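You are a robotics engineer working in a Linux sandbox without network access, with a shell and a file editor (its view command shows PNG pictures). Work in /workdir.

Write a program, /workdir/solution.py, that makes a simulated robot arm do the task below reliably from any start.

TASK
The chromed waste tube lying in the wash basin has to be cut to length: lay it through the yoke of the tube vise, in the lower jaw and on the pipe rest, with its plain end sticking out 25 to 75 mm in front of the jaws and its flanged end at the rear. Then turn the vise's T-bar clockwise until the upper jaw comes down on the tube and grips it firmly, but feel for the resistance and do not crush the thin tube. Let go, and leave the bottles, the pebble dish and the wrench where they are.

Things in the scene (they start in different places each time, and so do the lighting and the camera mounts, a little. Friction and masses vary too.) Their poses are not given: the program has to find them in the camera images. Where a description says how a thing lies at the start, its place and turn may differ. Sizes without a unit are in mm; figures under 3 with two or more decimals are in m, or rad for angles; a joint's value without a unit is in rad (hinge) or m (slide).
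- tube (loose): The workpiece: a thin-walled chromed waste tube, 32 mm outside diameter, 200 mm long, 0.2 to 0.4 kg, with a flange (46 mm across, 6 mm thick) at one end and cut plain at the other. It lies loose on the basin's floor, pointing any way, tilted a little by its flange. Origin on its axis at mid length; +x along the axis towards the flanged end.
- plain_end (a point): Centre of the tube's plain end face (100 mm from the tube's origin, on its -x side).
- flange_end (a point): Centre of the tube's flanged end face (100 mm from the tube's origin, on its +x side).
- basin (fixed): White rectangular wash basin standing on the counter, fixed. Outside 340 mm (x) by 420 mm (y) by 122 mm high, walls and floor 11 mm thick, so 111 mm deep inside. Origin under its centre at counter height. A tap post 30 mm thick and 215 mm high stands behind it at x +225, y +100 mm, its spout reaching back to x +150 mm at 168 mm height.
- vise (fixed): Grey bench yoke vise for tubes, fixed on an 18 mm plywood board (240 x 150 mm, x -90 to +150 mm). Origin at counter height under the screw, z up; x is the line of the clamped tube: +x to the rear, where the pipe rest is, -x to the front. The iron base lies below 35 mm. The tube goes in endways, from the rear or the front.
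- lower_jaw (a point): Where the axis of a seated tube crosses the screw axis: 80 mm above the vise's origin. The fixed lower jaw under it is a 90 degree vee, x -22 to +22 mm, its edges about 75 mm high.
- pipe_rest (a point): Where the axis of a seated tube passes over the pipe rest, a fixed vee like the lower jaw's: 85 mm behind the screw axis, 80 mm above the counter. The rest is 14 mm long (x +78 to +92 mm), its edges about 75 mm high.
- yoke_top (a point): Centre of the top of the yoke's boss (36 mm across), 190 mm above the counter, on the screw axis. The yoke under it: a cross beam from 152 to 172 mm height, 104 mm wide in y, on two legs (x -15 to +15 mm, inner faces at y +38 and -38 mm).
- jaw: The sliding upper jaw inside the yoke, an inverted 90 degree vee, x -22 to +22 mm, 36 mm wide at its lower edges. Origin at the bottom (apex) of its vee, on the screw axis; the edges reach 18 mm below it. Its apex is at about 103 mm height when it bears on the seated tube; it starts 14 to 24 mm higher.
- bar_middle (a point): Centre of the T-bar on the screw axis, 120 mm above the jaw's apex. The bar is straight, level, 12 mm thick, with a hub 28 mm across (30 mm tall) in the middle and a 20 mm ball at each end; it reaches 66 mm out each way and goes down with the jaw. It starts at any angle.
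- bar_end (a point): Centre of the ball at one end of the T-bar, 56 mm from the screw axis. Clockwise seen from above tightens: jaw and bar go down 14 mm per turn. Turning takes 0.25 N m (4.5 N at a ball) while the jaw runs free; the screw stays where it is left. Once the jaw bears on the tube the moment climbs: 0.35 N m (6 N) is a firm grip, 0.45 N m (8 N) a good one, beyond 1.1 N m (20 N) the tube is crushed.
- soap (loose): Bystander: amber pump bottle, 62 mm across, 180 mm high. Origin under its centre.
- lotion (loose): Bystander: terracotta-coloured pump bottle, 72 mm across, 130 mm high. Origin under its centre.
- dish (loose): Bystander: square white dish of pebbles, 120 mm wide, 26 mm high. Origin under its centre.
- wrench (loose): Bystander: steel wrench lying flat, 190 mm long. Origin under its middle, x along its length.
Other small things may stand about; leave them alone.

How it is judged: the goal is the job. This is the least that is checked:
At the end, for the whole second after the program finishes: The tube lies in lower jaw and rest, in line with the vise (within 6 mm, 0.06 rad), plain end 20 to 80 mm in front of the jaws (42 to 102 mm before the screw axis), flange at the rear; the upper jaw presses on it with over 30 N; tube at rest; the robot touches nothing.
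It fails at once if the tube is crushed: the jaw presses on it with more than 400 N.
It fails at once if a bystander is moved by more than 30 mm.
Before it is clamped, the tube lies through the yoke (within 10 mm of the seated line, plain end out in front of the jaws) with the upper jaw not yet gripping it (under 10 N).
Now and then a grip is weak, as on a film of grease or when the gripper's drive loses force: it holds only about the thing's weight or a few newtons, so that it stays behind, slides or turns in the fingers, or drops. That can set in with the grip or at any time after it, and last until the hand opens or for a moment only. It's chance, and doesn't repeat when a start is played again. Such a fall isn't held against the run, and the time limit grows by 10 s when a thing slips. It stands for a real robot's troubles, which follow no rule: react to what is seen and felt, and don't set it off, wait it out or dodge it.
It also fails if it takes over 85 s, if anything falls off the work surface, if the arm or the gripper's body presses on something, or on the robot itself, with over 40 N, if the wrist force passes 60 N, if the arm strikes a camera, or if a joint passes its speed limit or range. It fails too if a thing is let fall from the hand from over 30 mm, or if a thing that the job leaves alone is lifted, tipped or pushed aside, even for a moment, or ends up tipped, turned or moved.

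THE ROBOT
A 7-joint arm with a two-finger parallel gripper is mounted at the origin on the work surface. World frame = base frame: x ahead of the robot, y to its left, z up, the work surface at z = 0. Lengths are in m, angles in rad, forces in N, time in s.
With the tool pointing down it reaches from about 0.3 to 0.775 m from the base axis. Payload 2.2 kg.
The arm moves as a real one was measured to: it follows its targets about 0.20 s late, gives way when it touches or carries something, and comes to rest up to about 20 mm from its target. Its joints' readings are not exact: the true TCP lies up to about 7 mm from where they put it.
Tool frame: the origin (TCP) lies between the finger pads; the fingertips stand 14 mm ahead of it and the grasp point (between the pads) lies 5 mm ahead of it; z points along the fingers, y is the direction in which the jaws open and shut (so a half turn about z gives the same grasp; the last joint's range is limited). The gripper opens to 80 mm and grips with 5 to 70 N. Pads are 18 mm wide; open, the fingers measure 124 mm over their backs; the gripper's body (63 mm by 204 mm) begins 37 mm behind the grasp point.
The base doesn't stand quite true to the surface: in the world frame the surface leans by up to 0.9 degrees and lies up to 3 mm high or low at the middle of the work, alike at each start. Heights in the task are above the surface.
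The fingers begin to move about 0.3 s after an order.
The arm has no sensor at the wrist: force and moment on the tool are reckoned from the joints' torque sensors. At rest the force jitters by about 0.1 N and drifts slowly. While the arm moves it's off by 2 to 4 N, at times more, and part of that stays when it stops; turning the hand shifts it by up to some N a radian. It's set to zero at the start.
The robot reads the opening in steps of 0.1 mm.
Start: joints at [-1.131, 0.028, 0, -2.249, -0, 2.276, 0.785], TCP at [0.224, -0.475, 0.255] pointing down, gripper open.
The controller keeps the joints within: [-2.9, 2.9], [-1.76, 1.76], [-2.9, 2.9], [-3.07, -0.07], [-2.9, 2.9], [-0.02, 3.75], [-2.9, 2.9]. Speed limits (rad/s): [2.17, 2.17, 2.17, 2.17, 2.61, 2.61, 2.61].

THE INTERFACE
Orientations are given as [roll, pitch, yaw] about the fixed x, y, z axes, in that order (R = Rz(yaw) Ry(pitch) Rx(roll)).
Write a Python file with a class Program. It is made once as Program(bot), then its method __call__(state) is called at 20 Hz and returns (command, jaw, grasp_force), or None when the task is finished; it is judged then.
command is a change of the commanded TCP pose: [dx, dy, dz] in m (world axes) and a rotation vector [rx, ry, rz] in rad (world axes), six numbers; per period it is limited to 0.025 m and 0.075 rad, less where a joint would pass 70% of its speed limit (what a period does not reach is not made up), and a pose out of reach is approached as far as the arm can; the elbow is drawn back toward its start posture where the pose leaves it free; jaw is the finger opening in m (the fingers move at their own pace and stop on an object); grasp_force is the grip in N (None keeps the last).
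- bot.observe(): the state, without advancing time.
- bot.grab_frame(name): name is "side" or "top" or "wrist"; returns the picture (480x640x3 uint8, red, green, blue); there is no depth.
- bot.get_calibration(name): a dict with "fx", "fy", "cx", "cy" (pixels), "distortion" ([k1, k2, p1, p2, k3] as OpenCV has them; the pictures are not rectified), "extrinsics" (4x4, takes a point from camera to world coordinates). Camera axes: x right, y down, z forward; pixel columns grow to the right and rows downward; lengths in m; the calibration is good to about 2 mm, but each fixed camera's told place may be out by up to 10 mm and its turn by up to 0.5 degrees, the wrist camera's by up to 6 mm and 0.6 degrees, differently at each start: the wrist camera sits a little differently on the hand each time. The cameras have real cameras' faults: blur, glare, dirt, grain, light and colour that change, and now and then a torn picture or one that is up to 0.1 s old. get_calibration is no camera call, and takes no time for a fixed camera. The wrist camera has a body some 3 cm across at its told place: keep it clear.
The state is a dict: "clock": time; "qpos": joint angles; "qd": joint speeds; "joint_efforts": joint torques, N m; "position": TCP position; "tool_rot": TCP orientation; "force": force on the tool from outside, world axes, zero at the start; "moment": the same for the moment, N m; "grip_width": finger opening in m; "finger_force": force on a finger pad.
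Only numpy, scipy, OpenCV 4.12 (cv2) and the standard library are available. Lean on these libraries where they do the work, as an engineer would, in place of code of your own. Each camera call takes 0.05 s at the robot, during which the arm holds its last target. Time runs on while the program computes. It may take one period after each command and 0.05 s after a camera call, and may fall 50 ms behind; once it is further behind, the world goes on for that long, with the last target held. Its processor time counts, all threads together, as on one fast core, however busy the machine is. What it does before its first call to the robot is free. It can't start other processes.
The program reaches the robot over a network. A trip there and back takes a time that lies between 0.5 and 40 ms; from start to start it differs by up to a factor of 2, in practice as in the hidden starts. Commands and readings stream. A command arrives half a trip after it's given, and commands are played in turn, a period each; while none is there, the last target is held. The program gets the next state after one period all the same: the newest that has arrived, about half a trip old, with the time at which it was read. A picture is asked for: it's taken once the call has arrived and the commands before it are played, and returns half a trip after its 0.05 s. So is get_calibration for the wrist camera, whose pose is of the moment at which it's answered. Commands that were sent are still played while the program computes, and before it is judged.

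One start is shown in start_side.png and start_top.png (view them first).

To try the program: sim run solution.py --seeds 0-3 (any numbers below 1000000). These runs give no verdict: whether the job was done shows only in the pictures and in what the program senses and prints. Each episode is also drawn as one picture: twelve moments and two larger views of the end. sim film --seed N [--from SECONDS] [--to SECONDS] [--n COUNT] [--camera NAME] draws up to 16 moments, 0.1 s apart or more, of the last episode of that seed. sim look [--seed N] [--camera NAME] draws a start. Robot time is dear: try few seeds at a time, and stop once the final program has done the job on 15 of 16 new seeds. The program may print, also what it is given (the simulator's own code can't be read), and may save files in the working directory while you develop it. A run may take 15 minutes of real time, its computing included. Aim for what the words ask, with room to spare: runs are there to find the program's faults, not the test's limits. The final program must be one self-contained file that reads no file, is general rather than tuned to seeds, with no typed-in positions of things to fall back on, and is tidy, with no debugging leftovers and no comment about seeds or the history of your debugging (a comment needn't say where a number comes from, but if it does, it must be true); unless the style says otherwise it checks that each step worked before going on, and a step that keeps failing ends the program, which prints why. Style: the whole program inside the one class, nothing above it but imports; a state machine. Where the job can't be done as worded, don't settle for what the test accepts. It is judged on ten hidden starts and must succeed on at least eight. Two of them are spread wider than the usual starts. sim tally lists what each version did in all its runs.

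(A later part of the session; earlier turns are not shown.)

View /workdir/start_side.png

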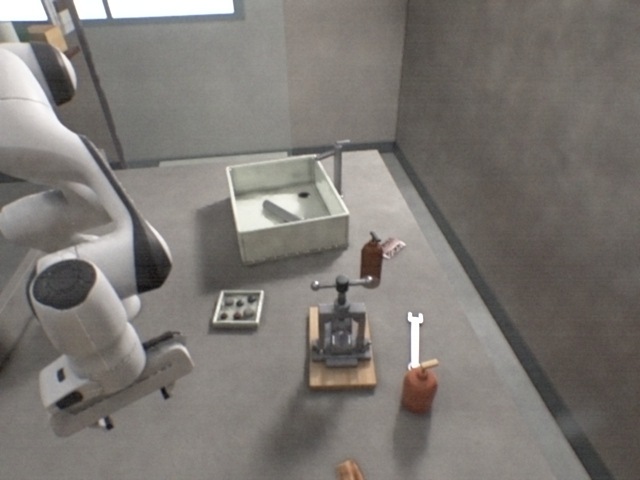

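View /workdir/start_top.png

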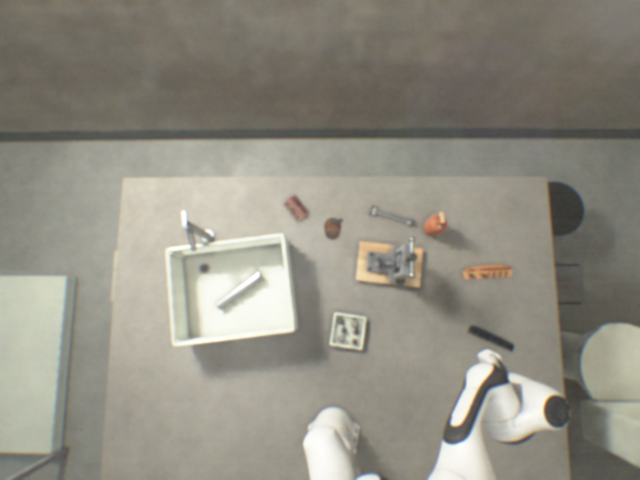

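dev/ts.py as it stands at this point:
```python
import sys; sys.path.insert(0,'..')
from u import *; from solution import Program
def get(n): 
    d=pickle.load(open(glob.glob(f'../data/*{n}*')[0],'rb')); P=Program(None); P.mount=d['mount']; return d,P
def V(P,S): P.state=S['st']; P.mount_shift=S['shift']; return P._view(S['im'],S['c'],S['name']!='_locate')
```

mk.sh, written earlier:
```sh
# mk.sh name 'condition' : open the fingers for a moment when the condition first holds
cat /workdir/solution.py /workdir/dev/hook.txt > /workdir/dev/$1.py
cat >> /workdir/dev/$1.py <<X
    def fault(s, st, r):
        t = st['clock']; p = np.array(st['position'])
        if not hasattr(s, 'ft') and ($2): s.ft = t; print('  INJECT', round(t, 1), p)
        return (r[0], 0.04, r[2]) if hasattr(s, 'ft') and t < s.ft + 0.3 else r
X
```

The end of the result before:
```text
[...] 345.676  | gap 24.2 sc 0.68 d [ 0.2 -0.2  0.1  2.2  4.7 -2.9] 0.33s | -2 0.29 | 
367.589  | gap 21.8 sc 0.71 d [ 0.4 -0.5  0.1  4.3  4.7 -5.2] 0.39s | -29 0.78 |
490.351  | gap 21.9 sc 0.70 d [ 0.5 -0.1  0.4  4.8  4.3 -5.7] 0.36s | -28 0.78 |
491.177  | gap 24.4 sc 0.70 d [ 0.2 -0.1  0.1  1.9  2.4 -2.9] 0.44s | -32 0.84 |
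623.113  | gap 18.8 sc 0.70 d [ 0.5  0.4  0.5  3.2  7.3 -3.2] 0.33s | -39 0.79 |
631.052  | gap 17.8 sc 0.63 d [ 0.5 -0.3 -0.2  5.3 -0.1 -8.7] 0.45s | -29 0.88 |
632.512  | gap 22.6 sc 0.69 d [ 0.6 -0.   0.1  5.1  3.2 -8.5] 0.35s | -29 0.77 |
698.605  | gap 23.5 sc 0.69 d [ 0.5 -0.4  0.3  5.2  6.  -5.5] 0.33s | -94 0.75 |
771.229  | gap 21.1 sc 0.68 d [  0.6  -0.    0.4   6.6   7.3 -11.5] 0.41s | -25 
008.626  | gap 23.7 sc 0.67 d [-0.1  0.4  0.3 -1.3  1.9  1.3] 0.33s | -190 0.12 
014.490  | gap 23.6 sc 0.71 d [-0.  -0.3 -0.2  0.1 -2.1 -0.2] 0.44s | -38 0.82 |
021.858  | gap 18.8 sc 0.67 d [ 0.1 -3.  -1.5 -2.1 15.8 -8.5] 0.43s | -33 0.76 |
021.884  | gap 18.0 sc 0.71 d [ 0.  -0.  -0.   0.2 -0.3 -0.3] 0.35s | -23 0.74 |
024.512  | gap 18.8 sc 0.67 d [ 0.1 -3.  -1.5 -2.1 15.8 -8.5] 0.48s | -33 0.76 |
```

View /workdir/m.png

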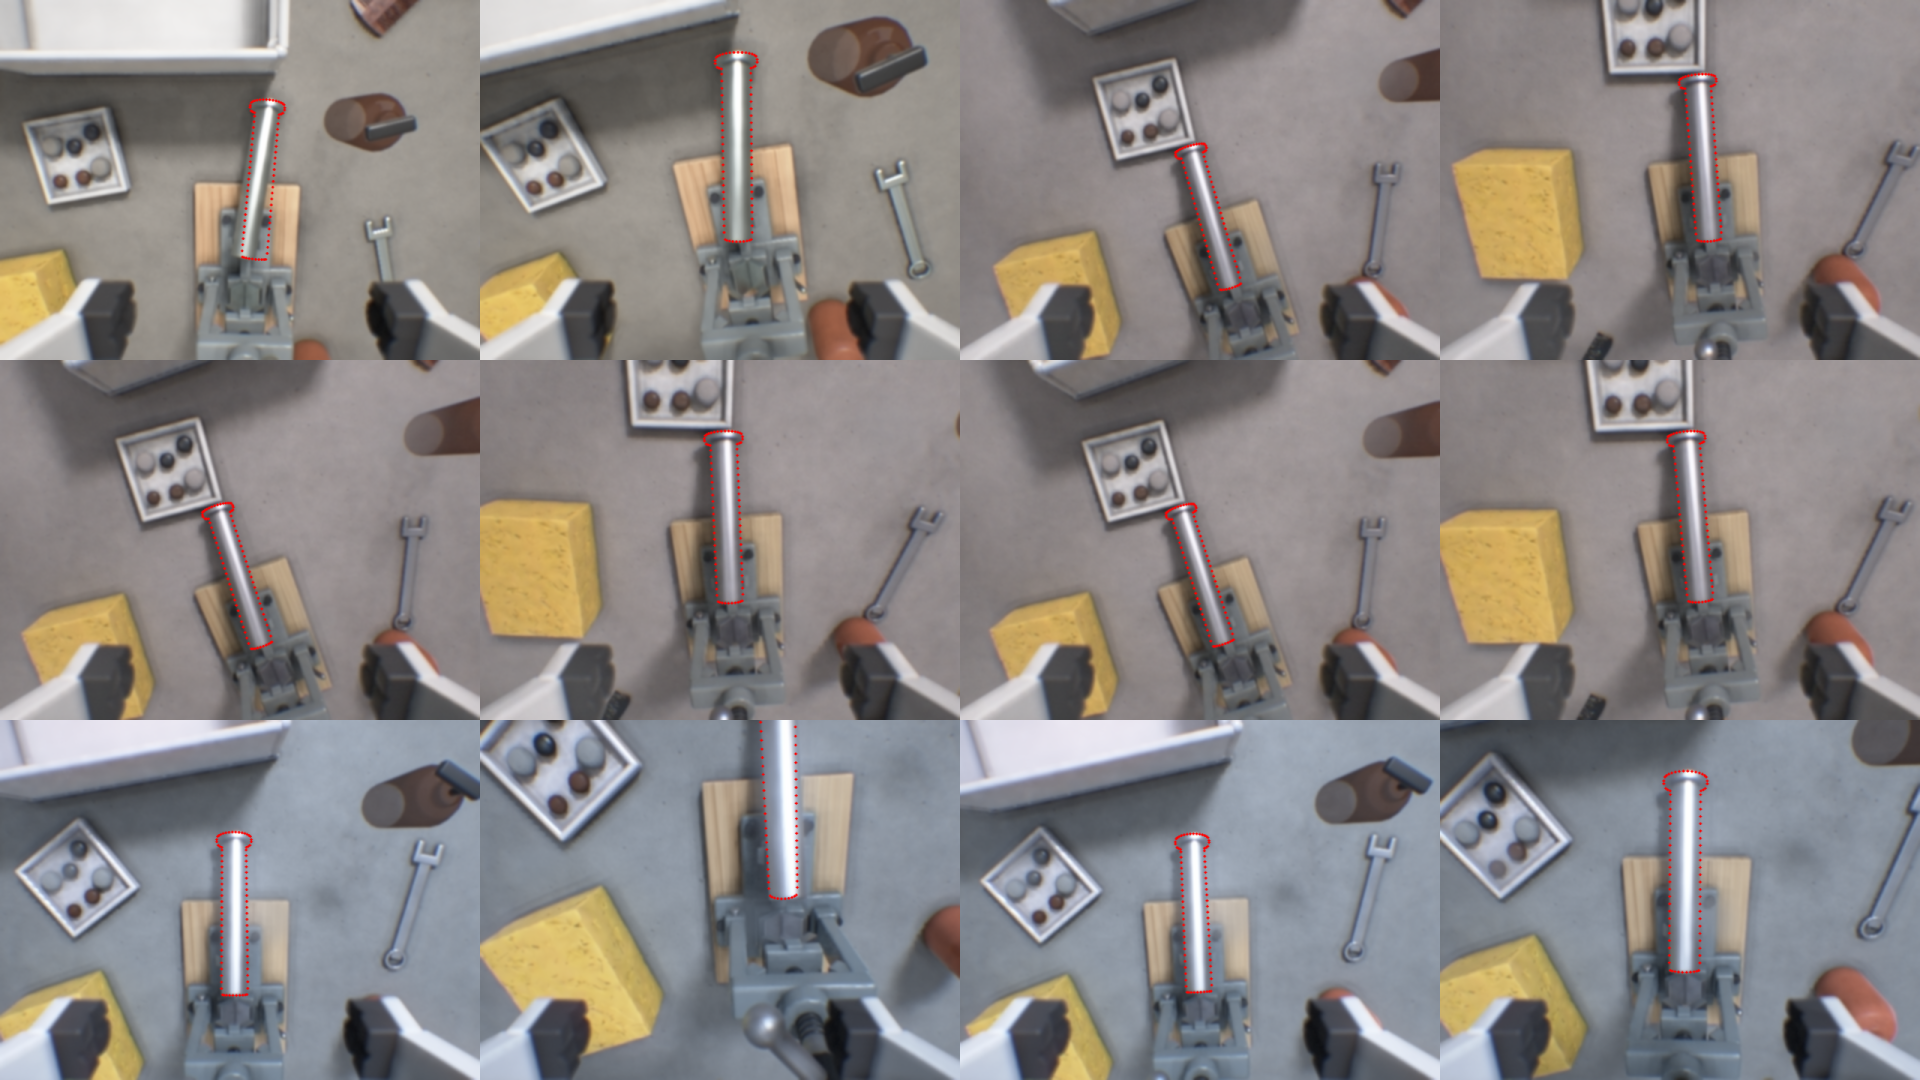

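```bash
cd /workdir; python3 - <<'E'
h=open('dev/hook.txt').read()
h=h.replace("r = _P._measure_lie(s, v); print('  lie',","r = _P._measure_lie(s, v); print('  lie', round(s.lastscore, 2),")
h=h.replace("    def fault(","    def _fit(s, *a):\n        r = _P._fit(s, *a); s.lastscore = r[1]; return r\n    def fault(")
h=h.replace("            ff = [","""            I = [l for l in s.L if l['stage'] == '_insert']
            if I: F = np.array([np.mean([m['force'] for m in I[i:i + 3]], 0) for i in range(len(I) - 2)]); print('  insert dF %.1f' % np.linalg.norm(F - np.median(F, 0), axis=1).max())
            ff = [""")
open('dev/hook.txt','w').write(h)
E
sh dev/mk.sh fc "s.last=='_insert' and t>s.t0+0.2"; sh dev/mk.sh fd "s.last=='_insert' and s._in_seat(p)[0]<0.118"
cat solution.py dev/hook.txt > dev/fe.py; cat >> dev/fe.py <<'E'
    def fault(s, st, r):
        if not hasattr(s, 'ft') and s.last == '_carry' and st['clock'] > s.t0 + 0.5: s.ft = 1; print('  INJECT low force')
        if getattr(s, 'ft', 0) == 1 and r[1] > 0.01: s.ft = 2
        return (r[0], r[1], 5.0) if getattr(s, 'ft', 0) == 1 else r
E
sim run dev/fc.py --seeds 14 & sim run dev/fd.py --seeds 16 & sim run dev/fe.py --seeds 17; wait
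```

```text
seed 16: ran (62.36 s, 2.52 s of it while the program computed)
  peaks (forces smoothed over 0.04 s; joint_speed as a share of its limit): {'wrist_N': 13.73, 'joint_speed': 0.56}
  printed:
      vise [ 0.5909 -0.2197 -0.0054  1.4565] [ 0.5909 -0.2184  0.2386  0.7625] 0.68
      tube [ 0.4672  0.3789  0.035   1.4433 -0.036 ] 0.54
      tube [ 0.4637  0.3817  0.035   1.4494 -0.0371] 0.78
      held [  0.2   0.3   1.8  -9.3 -28.1] 0.78
      held [  0.3   0.4   1.6 -10.1 -31.2] 0.82
      INJECT 23.7 [ 0.604  -0.093   0.1003]
      lie 0.75 True False 9.0 [168.978    0.9699  83.2627]
    26.1 s: the tube is not far enough in; trying again
      lie 0.67 True True 43.7 [134.273    1.008   83.5069]
      bar: left -0.02 rad, moment 0.51 ff 5.2
      lie 0.62 True True 44.1 [133.8685   0.2967  83.0822]
    60.7 s: done: clamped with 0.51 N m, the plain end 44 mm in front of the jaws
      insert dF 4.0
      peak ff 6.5 free 2.7
    locate@0.0 find_vise@1.3 measure_seat@4.0 find_tube@6.8 grasp@9.6 lift@15.4 carry@17.2 insert@19.7 release@24.2 inspect@25.6 nudge@26.1 inspect@31.7 reach_bar@32.2 straddle@35.3 stroke@35.8 wind_back@37.6 straddle@40.3 stroke@40.8 wind_back@43.6 straddle@46.2 stroke@46.7 wind_back@49.5 straddle@52.2 stroke@52.7 check@57.7
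    /workdir/data/s_1799216221.961.pkl
seed 16 drawn, picture: /workdir/pics/film_28_16.png
1 run
seed 17: stopped at 85.00 s: out of time (85.0 s, 3.16 s of it while the program computed)
  peaks (forces smoothed over 0.04 s; joint_speed as a share of its limit): {'wrist_N': 11.95, 'joint_speed': 0.56}
  printed:
      vise [ 0.5821 -0.2878 -0.0045  1.4682] [ 0.5816 -0.287   0.24    1.0866] 0.78
      tube [ 0.5153  0.2844  0.0338  0.6739 -0.0365] 0.57
      tube [ 0.5134  0.2859  0.0325  0.6881 -0.0413] 0.79
    18.6 s: the tube has been laid down to be taken afresh; trying again
      tube [ 0.5048  0.2992  0.0344  1.4831 -0.0372] 0.72
      held [  2.7   0.    1.   -7.  -36.1] 0.8
      INJECT low force
      held [  1.7   0.2   1.5  -2.  -37.5] 0.43
    31.8 s: the tube catches on the jaws; trying again
      held [  2.5  -0.2   2.5 -10.5  17.7] 0.45
    35.2 s: the tube catches on the jaws; trying again
      held [  3.2  -1.3   1.8  -3.6 -67. ] 0.33
    37.3 s: the tube has slipped in the fingers; trying again
    43.0 s: the tube has been laid down to be taken afresh; trying again
      tube [ 0.5039  0.2929  0.0341  1.4852 -0.0395] 0.8
      held [  0.5   0.1   1.2  -8.4 -29. ] 0.81
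      held [  0.5   0.1   1.3  -8.7 -28.1] 0.8
      lie 0.72 True True 47.1 [130.8817   0.2432  83.5269]
      insert dF 9.7
      peak ff 3.8 free 3.6
    locate@0.0 find_vise@1.3 measure_seat@4.0 find_tube@6.8 grasp@9.7 put_down@15.3 grasp@18.6 lift@23.5 carry@25.2 insert@27.6 put_down@37.3 grasp@43.0 lift@47.8 carry@49.5 insert@51.9 release@57.5 inspect@59.5 reach_bar@60.0 straddle@62.9 stroke@63.4 wind_back@65.5 straddle@68.2 stroke@68.7 wind_back@71.5 straddle@74.2 stroke@74.7 wind_back@77.5 straddle@80.1 stroke@80.6
    /workdir/data/s_1799216247.882.pkl
      bar: left -0.18 rad, moment 0.52 ff 6.8
seed 17 drawn, picture: /workdir/pics/film_27_17.png
1 run
seed 14: ran (94.99 s, 5.36 s of it while the program computed)
  peaks (forces smoothed over 0.04 s; joint_speed as a share of its limit): {'wrist_N': 13.54, 'joint_speed': 0.56}
  printed:
      vise [ 0.5214 -0.3168 -0.0054  1.7534] [ 0.5229 -0.3157  0.2343  1.976 ] 0.69
      tube [ 0.4982  0.3652  0.035  -2.6046 -0.0361] 0.63
      tube [ 0.4963  0.3667  0.0351 -2.5938 -0.0318] 0.61
    20.9 s: the tube has been laid down to be taken afresh; trying again
      tube [ 0.5174  0.3425  0.0354 -4.4994 -0.0381] 0.79
      held [  2.3   0.1   1.6   2.4 -19.7] 0.76
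      INJECT 30.5 [ 0.4831 -0.1435  0.1172]
    31.1 s: the tube has slipped out of the fingers; trying again
      tube [ 0.496  -0.1584  0.0417  1.6752  0.1509] 0.58
      tube [ 0.499  -0.1546  0.0448 -1.4496 -0.2154] 0.48
    40.7 s: the fingers have no good hold of the tube; trying again
      tube [ 0.4958 -0.151   0.0528  1.5887  0.2913] 0.54
      tube [ 0.5016 -0.1469  0.0541  1.656   0.3889] 0.59
    56.3 s: the tube has been laid down to be taken afresh; trying again
      tube [ 0.5132  0.335   0.0351  1.7698 -0.0388] 0.78
      held [  3.1   0.3   1.7  -6.7 -30. ] 0.75
      held [  3.2   0.3   1.9  -6.9 -29.5] 0.78
      lie 0.65 True True 45.2 [132.8071   0.2601  83.6836]
      insert dF 3.9
      peak ff 4.8 free 3.5
    locate@0.0 find_vise@1.4 measure_seat@4.2 find_tube@6.8 grasp@10.1 put_down@16.8 grasp@20.9 lift@25.8 carry@27.5 insert@30.2 find_tube@31.1 grasp@33.5 find_tube@40.7 grasp@42.8 put_down@49.5 grasp@56.3 lift@61.3 carry@63.0 insert@65.7 release@71.3 inspect@73.3 reach_bar@74.2 straddle@76.6 stroke@77.1 wind_back@79.9 straddle@82.5 stroke@83.0
    /workdir/data/s_1799216267.727.pkl
      bar: left -0.03 rad, moment 0.51 ff 7.4
    93.7 s: done: clamped with 0.51 N m, no time for a last look
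      insert dF 3.9
      peak ff 9.2 free 4.1
    locate@0.0 find_vise@1.4 measure_seat@4.2 find_tube@6.8 grasp@10.1 put_down@16.8 grasp@20.9 lift@25.8 carry@27.5 insert@30.2 find_tube@31.1 grasp@33.5 find_tube@40.7 grasp@42.8 put_down@49.5 grasp@56.3 lift@61.3 carry@63.0 insert@65.7 release@71.3 inspect@73.3 reach_bar@74.2 straddle@76.6 stroke@77.1 wind_back@79.9 straddle@82.5 stroke@83.0 wind_back@85.8 straddle@88.5 stroke@89.0 check@93.7
    /workdir/data/s_1799216278.597.pkl
seed 14 drawn, picture: /workdir/pics/film_26_14.png
1 run
```

```bash
cd /workdir/dev; python3 - <<'E'
from ts import *
d,P=get('247.882'); ims=[s['im'] for s in d['shots'] if s['name'] in('_lift','_insert')][:4]
d,P=get('278.597'); S=d['shots']; print([s['name'] for s in S]); ims+=[s['im'] for s in S[7:11]]
mont(ims,4,sc=.75)
from scipy.optimize import least_squares
for n,t in (('278.597',[0.5016,-0.1469,0.0541,1.656,0.3889]),('014.490',[ 0.625,-0.0812,0.0544,1.2546,0.3236]),('024.512',[0.5353,-0.1243,0.0576,1.2921,0.4061])):
    d,P=get(n); P.seat=d['vise']; P.basin=d['shots'][-1]['basin']; P.mount_shift=d['shots'][-1]['shift']; top=V(P,d['shots'][0]); P.bottles=P._find_bottles(top,np.array([.2,-.75]),np.array([.9,.75]),.005)
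    pose=P._hand_for(np.array(t),P._nominal_hold()); hp=P._hand_points(); pts=P._apply(P._hand(pose),hp)
    c=[P._clearance(p[None]) if p[2]<.19 else 1 for p in pts]; print(min(c),hp[np.argmin(c)],P.bottles(pts[pts[:,2]<.19]).min(),P._within_reach(pose),P._within_reach(pose+(0,0,.19,0,0)),P._feasible(pose,.01),pts[:,2].min())
    az=np.arctan2(pose[1],pose[0]); print(least_squares(lambda q: np.r_[(P._forward(q) - P._hand(pose))[:3].ravel(), q[2]],(az, 0.4, 0, -2, 0, 2.3, np.pi / 4 + az - pose[3])).x)
E
```

View /workdir/m.png

```text
['_locate', '_find_vise', '_measure_seat', '_find_tube', '_grasp', '_grasp', '_lift', '_insert', '_find_tube', '_grasp', '_find_tube', '_grasp', '_grasp', '_lift', '_insert', '_inspect']
0.03660251079126955 [0.009 0.056 0.012] 0.1895054 False True False 0.029097397569307633
[-0.0681  0.5113 -0.     -2.2438 -1.3534  2.3199  0.2516]
0.0 [ 0.0754 -0.0135 -0.0917] 0.06332356 True True False 0.03405163241375381
[ 0.0763  0.8516 -0.     -1.5696 -0.7436  1.9632  0.0651]
0.005958390223336088 [ 0.055  0.    -0.17 ] 0.09716882 True True False 0.030308024886615017
[ 0.0184  0.6561  0.     -1.9556 -0.9264  2.0669  0.2036]
```

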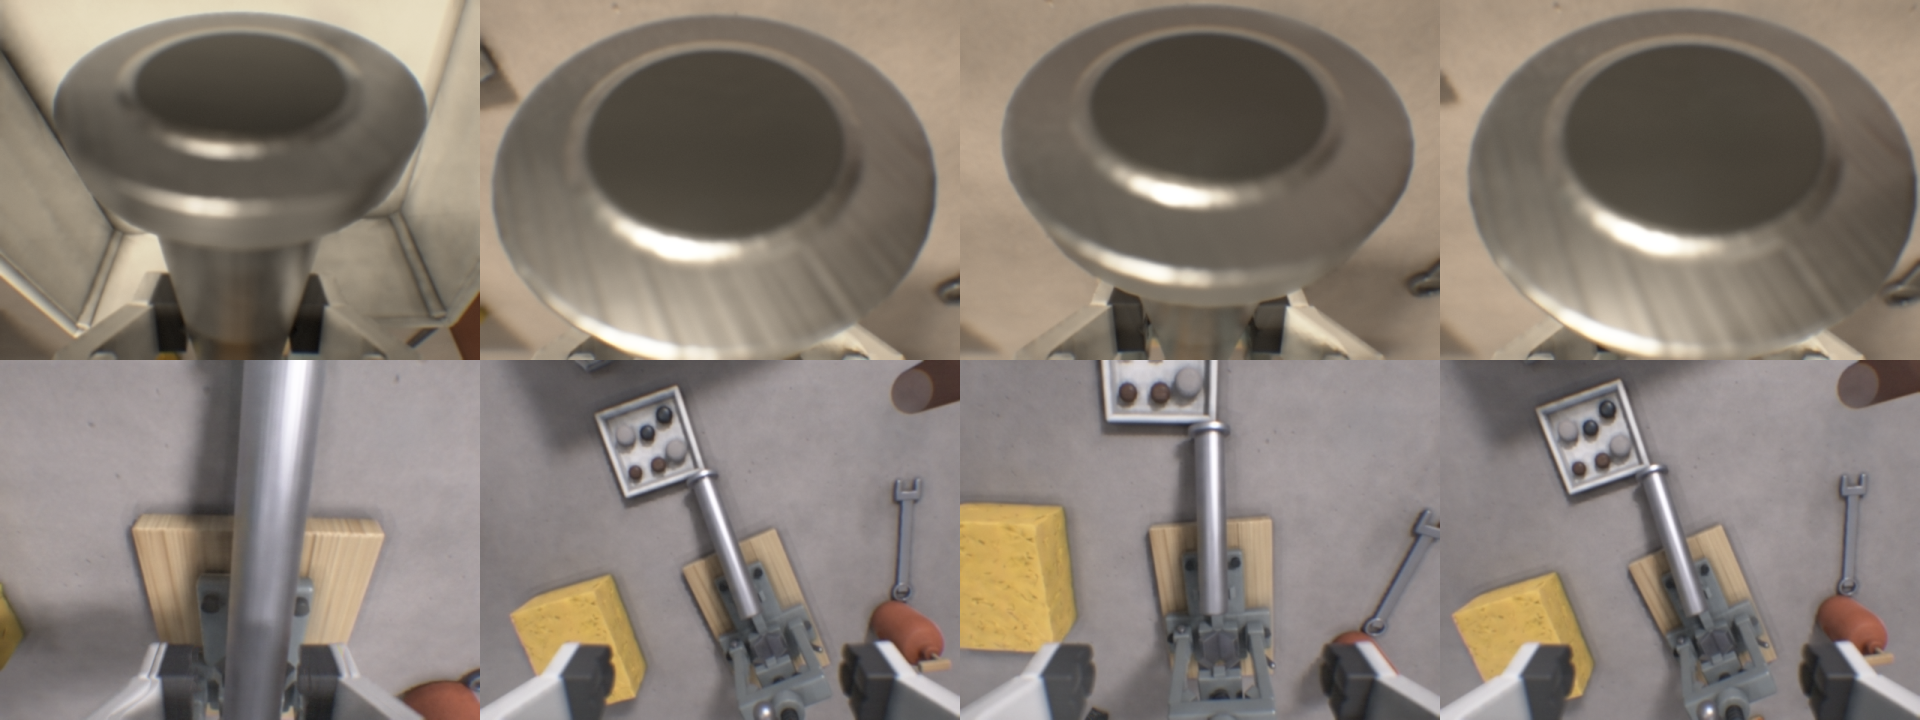

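```bash
cd /workdir; wc solution.py; sed -n 1,420p solution.py
```

```bash
cd /workdir; sed -n 421,800p solution.py
```

```bash
cd /workdir; sed -n 801,1200p solution.py; cat dev/hook.txt; cat dev/ts.py dev/ta.py dev/mk.sh
```

```text
 1114  7348 62776 solution.py
from collections import Counter, deque
from types import SimpleNamespace

import cv2
import numpy as np
from scipy.ndimage import uniform_filter1d
from scipy.optimize import least_squares
from scipy.spatial.transform import Rotation


class Program:
    """Takes the waste tube from the basin, lays it through the yoke vise and clamps it.

    A state machine: each state is a generator that yields once per control period and
    returns the next state, or None to end the program.

        locate > find_vise > measure_seat > find_tube > grasp > lift > carry > insert
               > release > inspect > reach_bar > straddle > stroke (> wind_back > straddle ...) > check

    put_down, nudge and find_bar are the ways back from an awkward lie, a slip or a lost T-bar.

    A hand pose is (x, y, z, yaw, tilt); a positive tilt leans the hand toward its camera.
    A tube pose is (x, y, z, yaw, pitch); a negative pitch has the flange high.
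    """

    PERIOD = 0.05
    LAG = 5                   # periods by which the arm follows its goal
    SAG = 0.007               # of the arm under the tube's weight
    LAST_LOOK_BY = 78.0
    OPEN = 0.08
    GRIP = 60.0

    LYING_PITCH = -0.036      # of a tube that rests on its flange and its plain end
    BASIN_FLOOR = 0.011
    SEAT_HEIGHT = 0.080       # of a seated tube's axis
    JAW_END = 0.022           # from the screw axis to either end of the jaws
    JAW_SHUT = 0.103          # height of the upper jaw's apex on a seated tube
    BALL_LEVER = 0.056
    THREAD = 0.014 / (2 * np.pi)

    GRASP_TILT = 0.42         # the hand leans toward the flange, which keeps the wrist off the T-bar
    GRASP_OFFSET = 0.024      # from the tube's middle toward the flange
    GRASP_DEPTH = 0.003       # of the tube's axis beyond the TCP
    CARRY_HEIGHT = 0.21       # above basin and bottles
    ENTRY_PITCH = -0.14       # raises the hand over what stands behind the vise
    STICK_OUT = 0.044
    FREE_MOMENT = 0.25
    GOOD_MOMENT = 0.50
    STRADDLE = 0.068          # finger opening for turning the T-bar
    PUSH_ANGLE = 0.43         # between the bar and the line through the fingers that push it

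    def __init__(self, bot):
        cv2.setNumThreads(1)
        self.bot = bot
        self.jaw = self.OPEN
        self.trim = np.zeros(6)
        self.trimming = False
        self.work_point = np.zeros(3)
        self.mount_shift = np.zeros(3)
        self.forces, self.pad_forces, self.tools = deque(maxlen=6), deque(maxlen=5), deque(maxlen=3)
        self.pushes = deque(maxlen=50)
        self.attempts = Counter()
        self.routine = None

    def __call__(self, state):
        self.state = state
        roll, pitch, yaw = state["tool_rot"]
        self.tool = self._frame(*state["position"], yaw, pitch, roll)
        self.tools.append(self.tool)
        self.forces.append(np.array(state["force"]))
        self.pad_forces.append(state["finger_force"])
        if self.routine is None:
            self.goal = np.r_[state["position"], yaw, pitch]
            self.sent = self.tool
            self.goals = deque([self.tool] * self.LAG, maxlen=self.LAG)
            self.routine = self._locate()
        if np.linalg.norm(self._force()) > 40:
            return self._fail("the hand has run into something")
        while True:
            try:
                next(self.routine)
                return self._command(), self.jaw, self.GRIP
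            except StopIteration as finished:
                if finished.value is None:
                    return None
                self.routine = finished.value()

    def _retry(self, next_state, reason, limit=3):
        self.attempts[reason] += 1
        if self.attempts[reason] > limit:
            return self._fail(reason)
        print(f"{self.state['clock']:.1f} s: {reason}; trying again")
        return next_state

    def _fail(self, reason):
        print(f"{self.state['clock']:.1f} s: giving up: {reason}")
        return None

    # ------------------------------------------------------------------ states: survey

    def _locate(self):
        """Rough places of basin, vise board and bottles, from a fixed camera."""
        self.mount = np.linalg.inv(self.tool) @ np.array(self.bot.get_calibration("wrist")["extrinsics"])
        low, high, cell = np.array([0.2, -0.75]), np.array([0.9, 0.75]), 0.005
        basins, boards = [], [(0.0,)]
        for name in ("top", "side", "top"):
            view = self._shoot(name)
            if not basins:
                self.bottles = self._find_bottles(view, low, high, cell)
            rim = self._flatten(view, 0.122, low, high, cell)
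            basins += self._find_rectangles(rim, low, cell, (0.34, 0.42), np.radians(3))
            boards += self._find_boards(view, low, high, cell)
            yield
            if min(max(basins)[0], max(boards)[0]) > 0.5:
                break
        if min(max(basins)[0], max(boards)[0]) < 0.3:
            return self._fail("basin and vise do not both show in the fixed cameras")
        _, x, y, yaw = max(basins)
        self.basin = np.array([x, y, 0, self._nearest(yaw, np.arctan2(y, x), np.pi)])
        self.boards = [np.array(board[1:]) for board in sorted(boards, reverse=True) if board[0] > 0.25]
        self.lost_at = None
        yield from self._move(self.goal + (0.02, 0.02, 0.09, 0.3, 0))
        return self._find_vise

    def _find_vise(self):
        """From above: the wrist camera's place on the hand, then the vise and its T-bar."""
        self.board = self.boards[0]
        toward_basin = self.basin[:2] - self.board[:2]
        yaw = self._nearest(self.board[2], np.arctan2(toward_basin[1], toward_basin[0]), np.pi)
        height = 0.35 + 0.025 * self.attempts.total()
        self.overhead = self._aim((*self.board[:2], 0.1), height, self._wrist_yaw(self.board, yaw), -0.2)
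        yield from self._move(self.overhead)
        view = yield from self._look()
        shift, score = self._measure_mount(view)
        if score < 0.4:
            return self._retry(self._find_vise, "the fingertips do not show in the wrist camera")
        view.pose[:3, 3] += self.tool[:3, :3] @ (shift - self.mount_shift)
        self.mount_shift = shift
        self.vise, self.bar, score = self._measure_vise(view)
        if score < 0.4:
            self.boards.append(self.boards.pop(0))
            return self._retry(self._find_vise, "the vise does not show from above")
        self.basin[:2] += self._apply(self._frame(*self.vise), (0.03, 0, 0))[:2] - self.board[:2]
        self.board[:2] = self._apply(self._frame(*self.vise), (0.03, 0, 0))[:2]
        return self._measure_seat

    def _measure_seat(self):
        """The jaws from close by, with the hand held as when inserting, so that the arm's errors cancel."""
        yaw = self._wrist_yaw(self.vise, self.vise[3])
        self.behind = np.r_[self._apply(self._frame(*self.vise[:4]), (0.135, 0, 0.18)), yaw, self.GRASP_TILT]
        yield from self._move(self.behind + (0, 0, 0.13, 0, -0.2), self.behind)
        view = yield from self._look()
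        seat, gap, score = self._measure_jaws(view)
        if score < 0.4:
            yield from self._move(self.behind + (0, 0, 0.16, 0, -0.2))
            return self._retry(self._find_vise, "the jaws do not show from behind")
        self.seat, self.seat_frame, self.jaw_gap = seat, self._frame(*seat), gap
        return self._find_tube

    def _find_tube(self):
        """Look into the basin and, after a fall, first where the tube was lost."""
        self.jaw = self.OPEN
        spots = [self.basin[:2]]
        if self.lost_at is not None and not self._in_basin(self.lost_at, 0.03):
            between = (self.basin[:2] + self.seat[:2]) / 2
            spots = [self.lost_at[:2], self.basin[:2], between, self.seat[:2]]
        elif self.lost_at is not None:
            spots.append(self.lost_at[:2])
        for spot in spots:
            is_basin = np.array_equal(spot, self.basin[:2])
            yaw = np.clip(self.goal[3], *(np.arctan2(spot[1], spot[0]) + np.array([-0.3, 1.6])))
            pose = self._aim((*spot, 0.03), (0.40 if is_basin else 0.44) + 0.01 * self.attempts.total(), yaw, -0.15)
            rise = np.r_[self.goal[:2], max(self.goal[2], 0.25 if is_basin else 0.32), self.goal[3:]]
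            yield from self._move(rise, pose)
            view = yield from self._look()
            if is_basin:
                self._measure_basin(view)
            self.tube, score = self._search_tube(view, spot, is_basin and self.lost_at is None)
            if score > 0.4:
                return self._grasp
        return self._retry(self._find_tube, "the tube is not to be seen", 2)

    # ------------------------------------------------------------------ states: picking

    def _grasp(self):
        """Take a close look at the tube, choose a grasp and close the fingers on it."""
        plan = self._plan_grasp()
        in_basin = self._in_basin(self.tube)
        yaw = plan.pose[3] if plan else self._wrist_yaw(self.tube, self.tube[3], np.pi)
        near_vise = np.linalg.norm(self.tube[:2] - self.seat[:2]) < 0.2
        height = 0.15 if in_basin else 0.27 if near_vise else 0.2
        ahead = 0.04 * np.array([np.cos(yaw), np.sin(yaw), 0])
        above = np.r_[self.tube[:3] + ahead + (0, 0, height), yaw, 0.05]
        yield from self._move((above + self.goal) / 2 * (1, 1, 0, 1, 1) + (0, 0, max(above[2] + 0.07, self.goal[2]), 0, 0), above)
        view = yield from self._look()
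        self.tube, score = self._match_tube(view, [self.tube], 0.014, 0.014, in_basin and self.lost_at is None)
        if score < 0.4:
            return self._retry(self._find_tube, "the tube is not where it was seen")
        plan = self._plan_grasp()
        if plan is None:
            return self._fail("the tube lies where the hand cannot get at it")
        if abs(plan.pose[3] - yaw) > 1:
            yield from self._move(self.goal + (0, 0, 0.07, 0, 0))
            return self._retry(self._grasp, "the grasp has to be made the other way round")
        bumped = self._pushed(14)
        yield from self._move(plan.pose + (0, 0, height - 0.03, 0, 0), plan.pose + (0, 0, 0.025, 0, 0),
                              speed=0.22, stop=bumped)
        if not (yield from self._move(plan.pose, speed=0.04, exact=True, stop=bumped)):
            yield from self._back_off((0, 0, 0.15))
            return self._retry(self._find_tube, "the hand met something on its way down")
        yield from self._settle(0.0025, 0.8)
        self.jaw = 0.0
        yield from self._wait(1.3, stop=lambda: np.median(self.pad_forces) > 0.8 * self.GRIP)
        if not self._holding() or np.median(self.pad_forces) < 0.5 * self.GRIP:
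            yield from self._let_go()
            return self._retry(self._find_tube, "the fingers have no good hold of the tube")
        self.lay, self.tube, self.lost_at = plan.lay, plan.laid, None
        return self._lift if plan.final else self._put_down

    def _lift(self):
        """Raise the tube and see that it came along and sits properly in the fingers."""
        lifted = np.r_[self.goal[:2], self.CARRY_HEIGHT, self.goal[3:]]
        if not (yield from self._move(lifted, speed=0.25, stop=self._empty)):
            return self._lost()
        self.trim[:] = 0, 0, self.SAG, 0, 0, 0
        view = yield from self._look()
        if self._empty():
            return self._lost()
        self.held, score = self._measure_held(view)
        miss = np.abs(self.held - self._nominal_hold())
        if score < 0.4 or (miss > (0.013, 0.004, 0.009, 0.08, 0.11)).any() or not self._firm():
            return self._retry(self._put_down, "the tube has slipped in the fingers")
        return self._carry

    def _put_down(self):
        """Lay the held tube in the basin, to take it afresh."""
        low = self._in_basin(self.goal) and self.goal[2] < 0.06
        height = self.goal[2] + 0.018 if low else self.CARRY_HEIGHT + 0.01
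        path = [np.r_[pose[:2], height, pose[3:]] for pose in (self.goal, self.lay)] + [self.lay + (0, 0, 0.018, 0, 0)]
        if not (yield from self._move(*path, speed=0.2, stop=self._empty)):
            return self._lost()
        yield from self._wait(0.25)
        yield from self._move(self.lay - (0, 0, 0.003, 0, 0), speed=0.04, stop=self._pushed(7))
        yield from self._let_go()
        yield from self._move(self.goal + (0, 0, 0.13, 0, 0), speed=0.3)
        return self._retry(self._grasp, "the tube has been laid down to be taken afresh", 4)

    def _lost(self):
        self.lost_at = self.tool[:3, 3].copy()
        return self._retry(self._find_tube, "the tube has slipped out of the fingers")

    # ------------------------------------------------------------------ states: laying the tube in

    def _carry(self):
        """Round the T-bar to just behind the jaws."""
        pitch = self.ENTRY_PITCH
        path = (self._carry_pose(0.09, self.CARRY_HEIGHT, pitch), self._carry_pose(0.045, 0.175, pitch),
                self._carry_pose(0.042, self._entry_height() + 0.012, pitch))
        if not (yield from self._move(*path, speed=0.3, stop=self._empty)):
            return self._lost()
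        return self._insert

    def _insert(self):
        """Measure the tube in the fingers, then feed it through the middle of the opening and lower it."""
        view = yield from self._look()
        if self._empty():
            return self._lost()
        self.held, score = self._measure_held(view)
        if score < 0.4:
            yield from self._move(self.goal + (0, 0, 0.08, 0, 0), speed=0.2)
            yield from self._move(self.goal + np.r_[0.05 * self.seat_frame[:3, 0], 0, 0], speed=0.2)
            return self._retry(self._put_down, "the tube has slipped in the fingers")
        reach = 0.1 - self.held[:3] @ self._axis(self.held)
        end = np.clip(reach - self.JAW_END - self.STICK_OUT, 0.056, 0.062) - reach
        aside, up = 0.003 * np.array(((0, 0), (0, 1), (0, -1), (1, 0), (-1, 0)))[self.attempts["the tube catches on the jaws"]]
        height = self._entry_height() + up
        self.work_point = (self.held[:3] - 0.1 * self._axis(self.held)) * (1, -1, -1)
        yield from self._move(self._carry_pose(0.030, height, self.ENTRY_PITCH, aside), speed=0.03, exact=True)
        yield from self._settle(0.0015, 1.0)
        caught, pressed = self._pushed(7, self.seat_frame[:3, 0]), self._pushed(16)

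        def stop():
            return caught() or pressed() or self._empty()

        through = (yield from self._move(self._carry_pose(0.012, height, -0.11, aside), speed=0.02, exact=True, stop=stop))
        if through:
            # The fingers clear the pipe rest while the rear is raised, and come down in front of it.
            through = yield from self._move(self._carry_pose(-0.022, height, -0.07), self._carry_pose(0.066 - reach, height - 0.001, -0.055),
                                            speed=0.045, exact=True, stop=stop)
        if through:
            yield from self._move(self._carry_pose(end, self.SEAT_HEIGHT + 0.002, 0), speed=0.025, exact=True, stop=stop)
        self.work_point = np.zeros(3)
        plain_end = self._in_seat(self._apply(self.tool, (self.held[:3] - 0.1 * self._axis(self.held)) * (1, -1, -1)))[0]
        if self._empty() and plain_end > self.JAW_END - 0.008:
            yield from self._back_off(0.03 * self.seat_frame[:3, 0] + (0, 0, 0.05))
            return self._lost()
        if self._empty() or plain_end < -0.03:
            return self._release
        yield from self._back_off((0.042 - plain_end) * self.seat_frame[:3, 0] + (0, 0, 0.004), speed=0.06)
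        return self._retry(self._insert, "the tube catches on the jaws", 4)

    def _release(self):
        """Lower the tube until the vees carry it, open the fingers and draw the hand back."""
        if self._holding():
            yield from self._move(self.goal - (0, 0, 0.007, 0, 0), speed=0.02, stop=self._pushed(5))
        self.jaw = 0.06
        yield from self._wait(1.2, stop=lambda: self.state["grip_width"] > 0.052)
        self.trim[:] = 0
        yield from self._move(self.goal + np.r_[0.02 * self.seat_frame[:3, 0] + (0, 0, 0.045), 0, 0], self.behind, speed=0.2)
        self.jaw = self.OPEN
        return self._inspect

    def _inspect(self):
        """Only a tube that lies in both vees, sticking out far enough, gets clamped."""
        lie = self._measure_lie((yield from self._look()))
        if lie.seated:
            return self._reach_bar
        if lie.entered and lie.stick_out < self.STICK_OUT:
            self.lie = lie
            return self._retry(self._nudge, "the tube is not far enough in")
        self.lost_at = self._apply(self.seat_frame, (0.15, 0, 0))
        return self._retry(self._find_tube, "the tube does not lie in the vise", 2)

    def _nudge(self):
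        """Push the tube on along the vees, with the shut fingers against its flange."""
        def pose(flange_x, height):
            return np.r_[self._apply(self.seat_frame, (flange_x + 0.009, 0, height)), self.behind[3], 0]

        self.jaw = 0.0
        x, _, height = self.lie.flange
        yield from self._move(pose(x + 0.02, 0.2), pose(x + 0.02, height + 0.02), speed=0.2)
        yield from self._move(pose(x + 0.008, height), speed=0.04, exact=True)
        flange_x = 0.2 - self.JAW_END - self.STICK_OUT
        yield from self._move(pose(flange_x, self.SEAT_HEIGHT), speed=0.035, exact=True, stop=self._pushed(16))
        yield from self._wait(0.3)
        yield from self._back_off(0.02 * self.seat_frame[:3, 0], speed=0.1)
        yield from self._move(self.goal + (0, 0, 0.08, 0, 0), self.behind, speed=0.2)
        self.jaw = self.OPEN
        return self._inspect

    # ------------------------------------------------------------------ states: clamping

    # The open fingers stand on either side of the hub and push both arms of the T-bar as the wrist
    # turns. That is a couple, so the soft arm stays on the screw's axis.

    def _reach_bar(self):
        """Bring the open fingers above the T-bar, the wrist wound back."""
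        self.jaw = self.STRADDLE
        above = self._bar_pose(self._stroke_start(), 0.034)
        yield from self._move(np.r_[self.goal[:2], above[2] + 0.025, self.goal[3:]], above)
        yield from self._wait(0.25)
        yield from self._settle(0.002, 0.7)
        return self._straddle

    def _wind_back(self):
        """Hop back over the bar by half a turn."""
        yaw = self.goal[3]
        yield from self._move(self._bar_pose(yaw + 0.4), self._bar_pose(yaw + 1.4, 0.034),
                              self._bar_pose(self._stroke_start(), 0.032), speed=0.1, exact=True)
        return self._straddle

    def _straddle(self):
        """Lower the fingers beside the bar's two arms."""
        self.trim[5] = 0
        if not (yield from self._move(self._bar_pose(self.goal[3]), speed=0.09, stop=lambda: self.state["finger_force"] > 3)):
            yield from self._back_off((0, 0, 0.05))
            return self._retry(self._find_bar, "the fingers came down on the T-bar")
        return self._stroke

    def _stroke(self):
        """Turn clockwise until the wrist runs out or the moment is that of a good grip; slowly near the tube."""
        rate, spent, touched, lowest = 0.0, 0, self._yaw(), self._turning_range()[0]
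        while spent < 4:
            if self.state["finger_force"] > 0.5:
                touched = self._yaw()
                self._bar_turned_to(self._nearest(touched + np.pi / 2 - self.PUSH_ANGLE, self.bar[3], np.pi))
                self.pushes.append(self.state["finger_force"])
            left, self.moment = self.jaw_gap / self.THREAD, self._screw_moment()
            lost = touched - self._yaw() > 1.0
            if lost or left < -2.5 or self.moment > (self.GOOD_MOMENT if left < 1.5 else 0.7):
                yield from self._leave_bar()
                if lost:
                    return self._retry(self._find_bar, "the fingers have lost the T-bar")
                if left < -2.5:
                    return self._fail("the jaw has gone down without meeting the tube")
                if left > 2:
                    return self._retry(self._find_bar, "the screw is stiff with the jaw above the tube", 1)
                return self._check
            spent += self.goal[3] <= lowest
            rate = min(rate + 0.4, np.clip(1.1 * (left - 0.45), 0.35, 1.45), 0.5 + 6 * (self.goal[3] - lowest))
            self.goal = self._bar_pose(max(self.goal[3] - rate * self.PERIOD, lowest))
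            yield
        return self._wind_back

    def _find_bar(self):
        """Measure the T-bar again, and from its height how far the jaw has yet to go."""
        self.jaw = self.OPEN
        yield from self._move(self.goal + (0, 0, 0.03, 0, 0), self.overhead)
        _, bar, score = self._measure_vise((yield from self._look()))
        if score < 0.3:
            return self._retry(self._find_bar, "the T-bar does not show")
        self.jaw_gap -= self.bar[2] - bar[2]
        self.bar = bar
        return self._reach_bar

    def _check(self):
        """A last look: the clamped tube must still lie as it should."""
        self.jaw = self.OPEN
        if self.state["clock"] > self.LAST_LOOK_BY:
            print(f"{self.state['clock']:.1f} s: done: clamped with {self.moment:.2f} N m, no time for a last look")
            return None
        yield from self._move(np.r_[self.behind[:2], self.goal[2], self.behind[3], 0.2], self.behind)
        lie = self._measure_lie((yield from self._look()))
        if not lie.seated:
            return self._fail("the clamped tube does not lie as it should")
        print(f"{self.state['clock']:.1f} s: done: clamped with {self.moment:.2f} N m, "
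              f"the plain end {1000 * lie.stick_out:.0f} mm in front of the jaws")
        return None

    # ------------------------------------------------------------------ turning the T-bar
```

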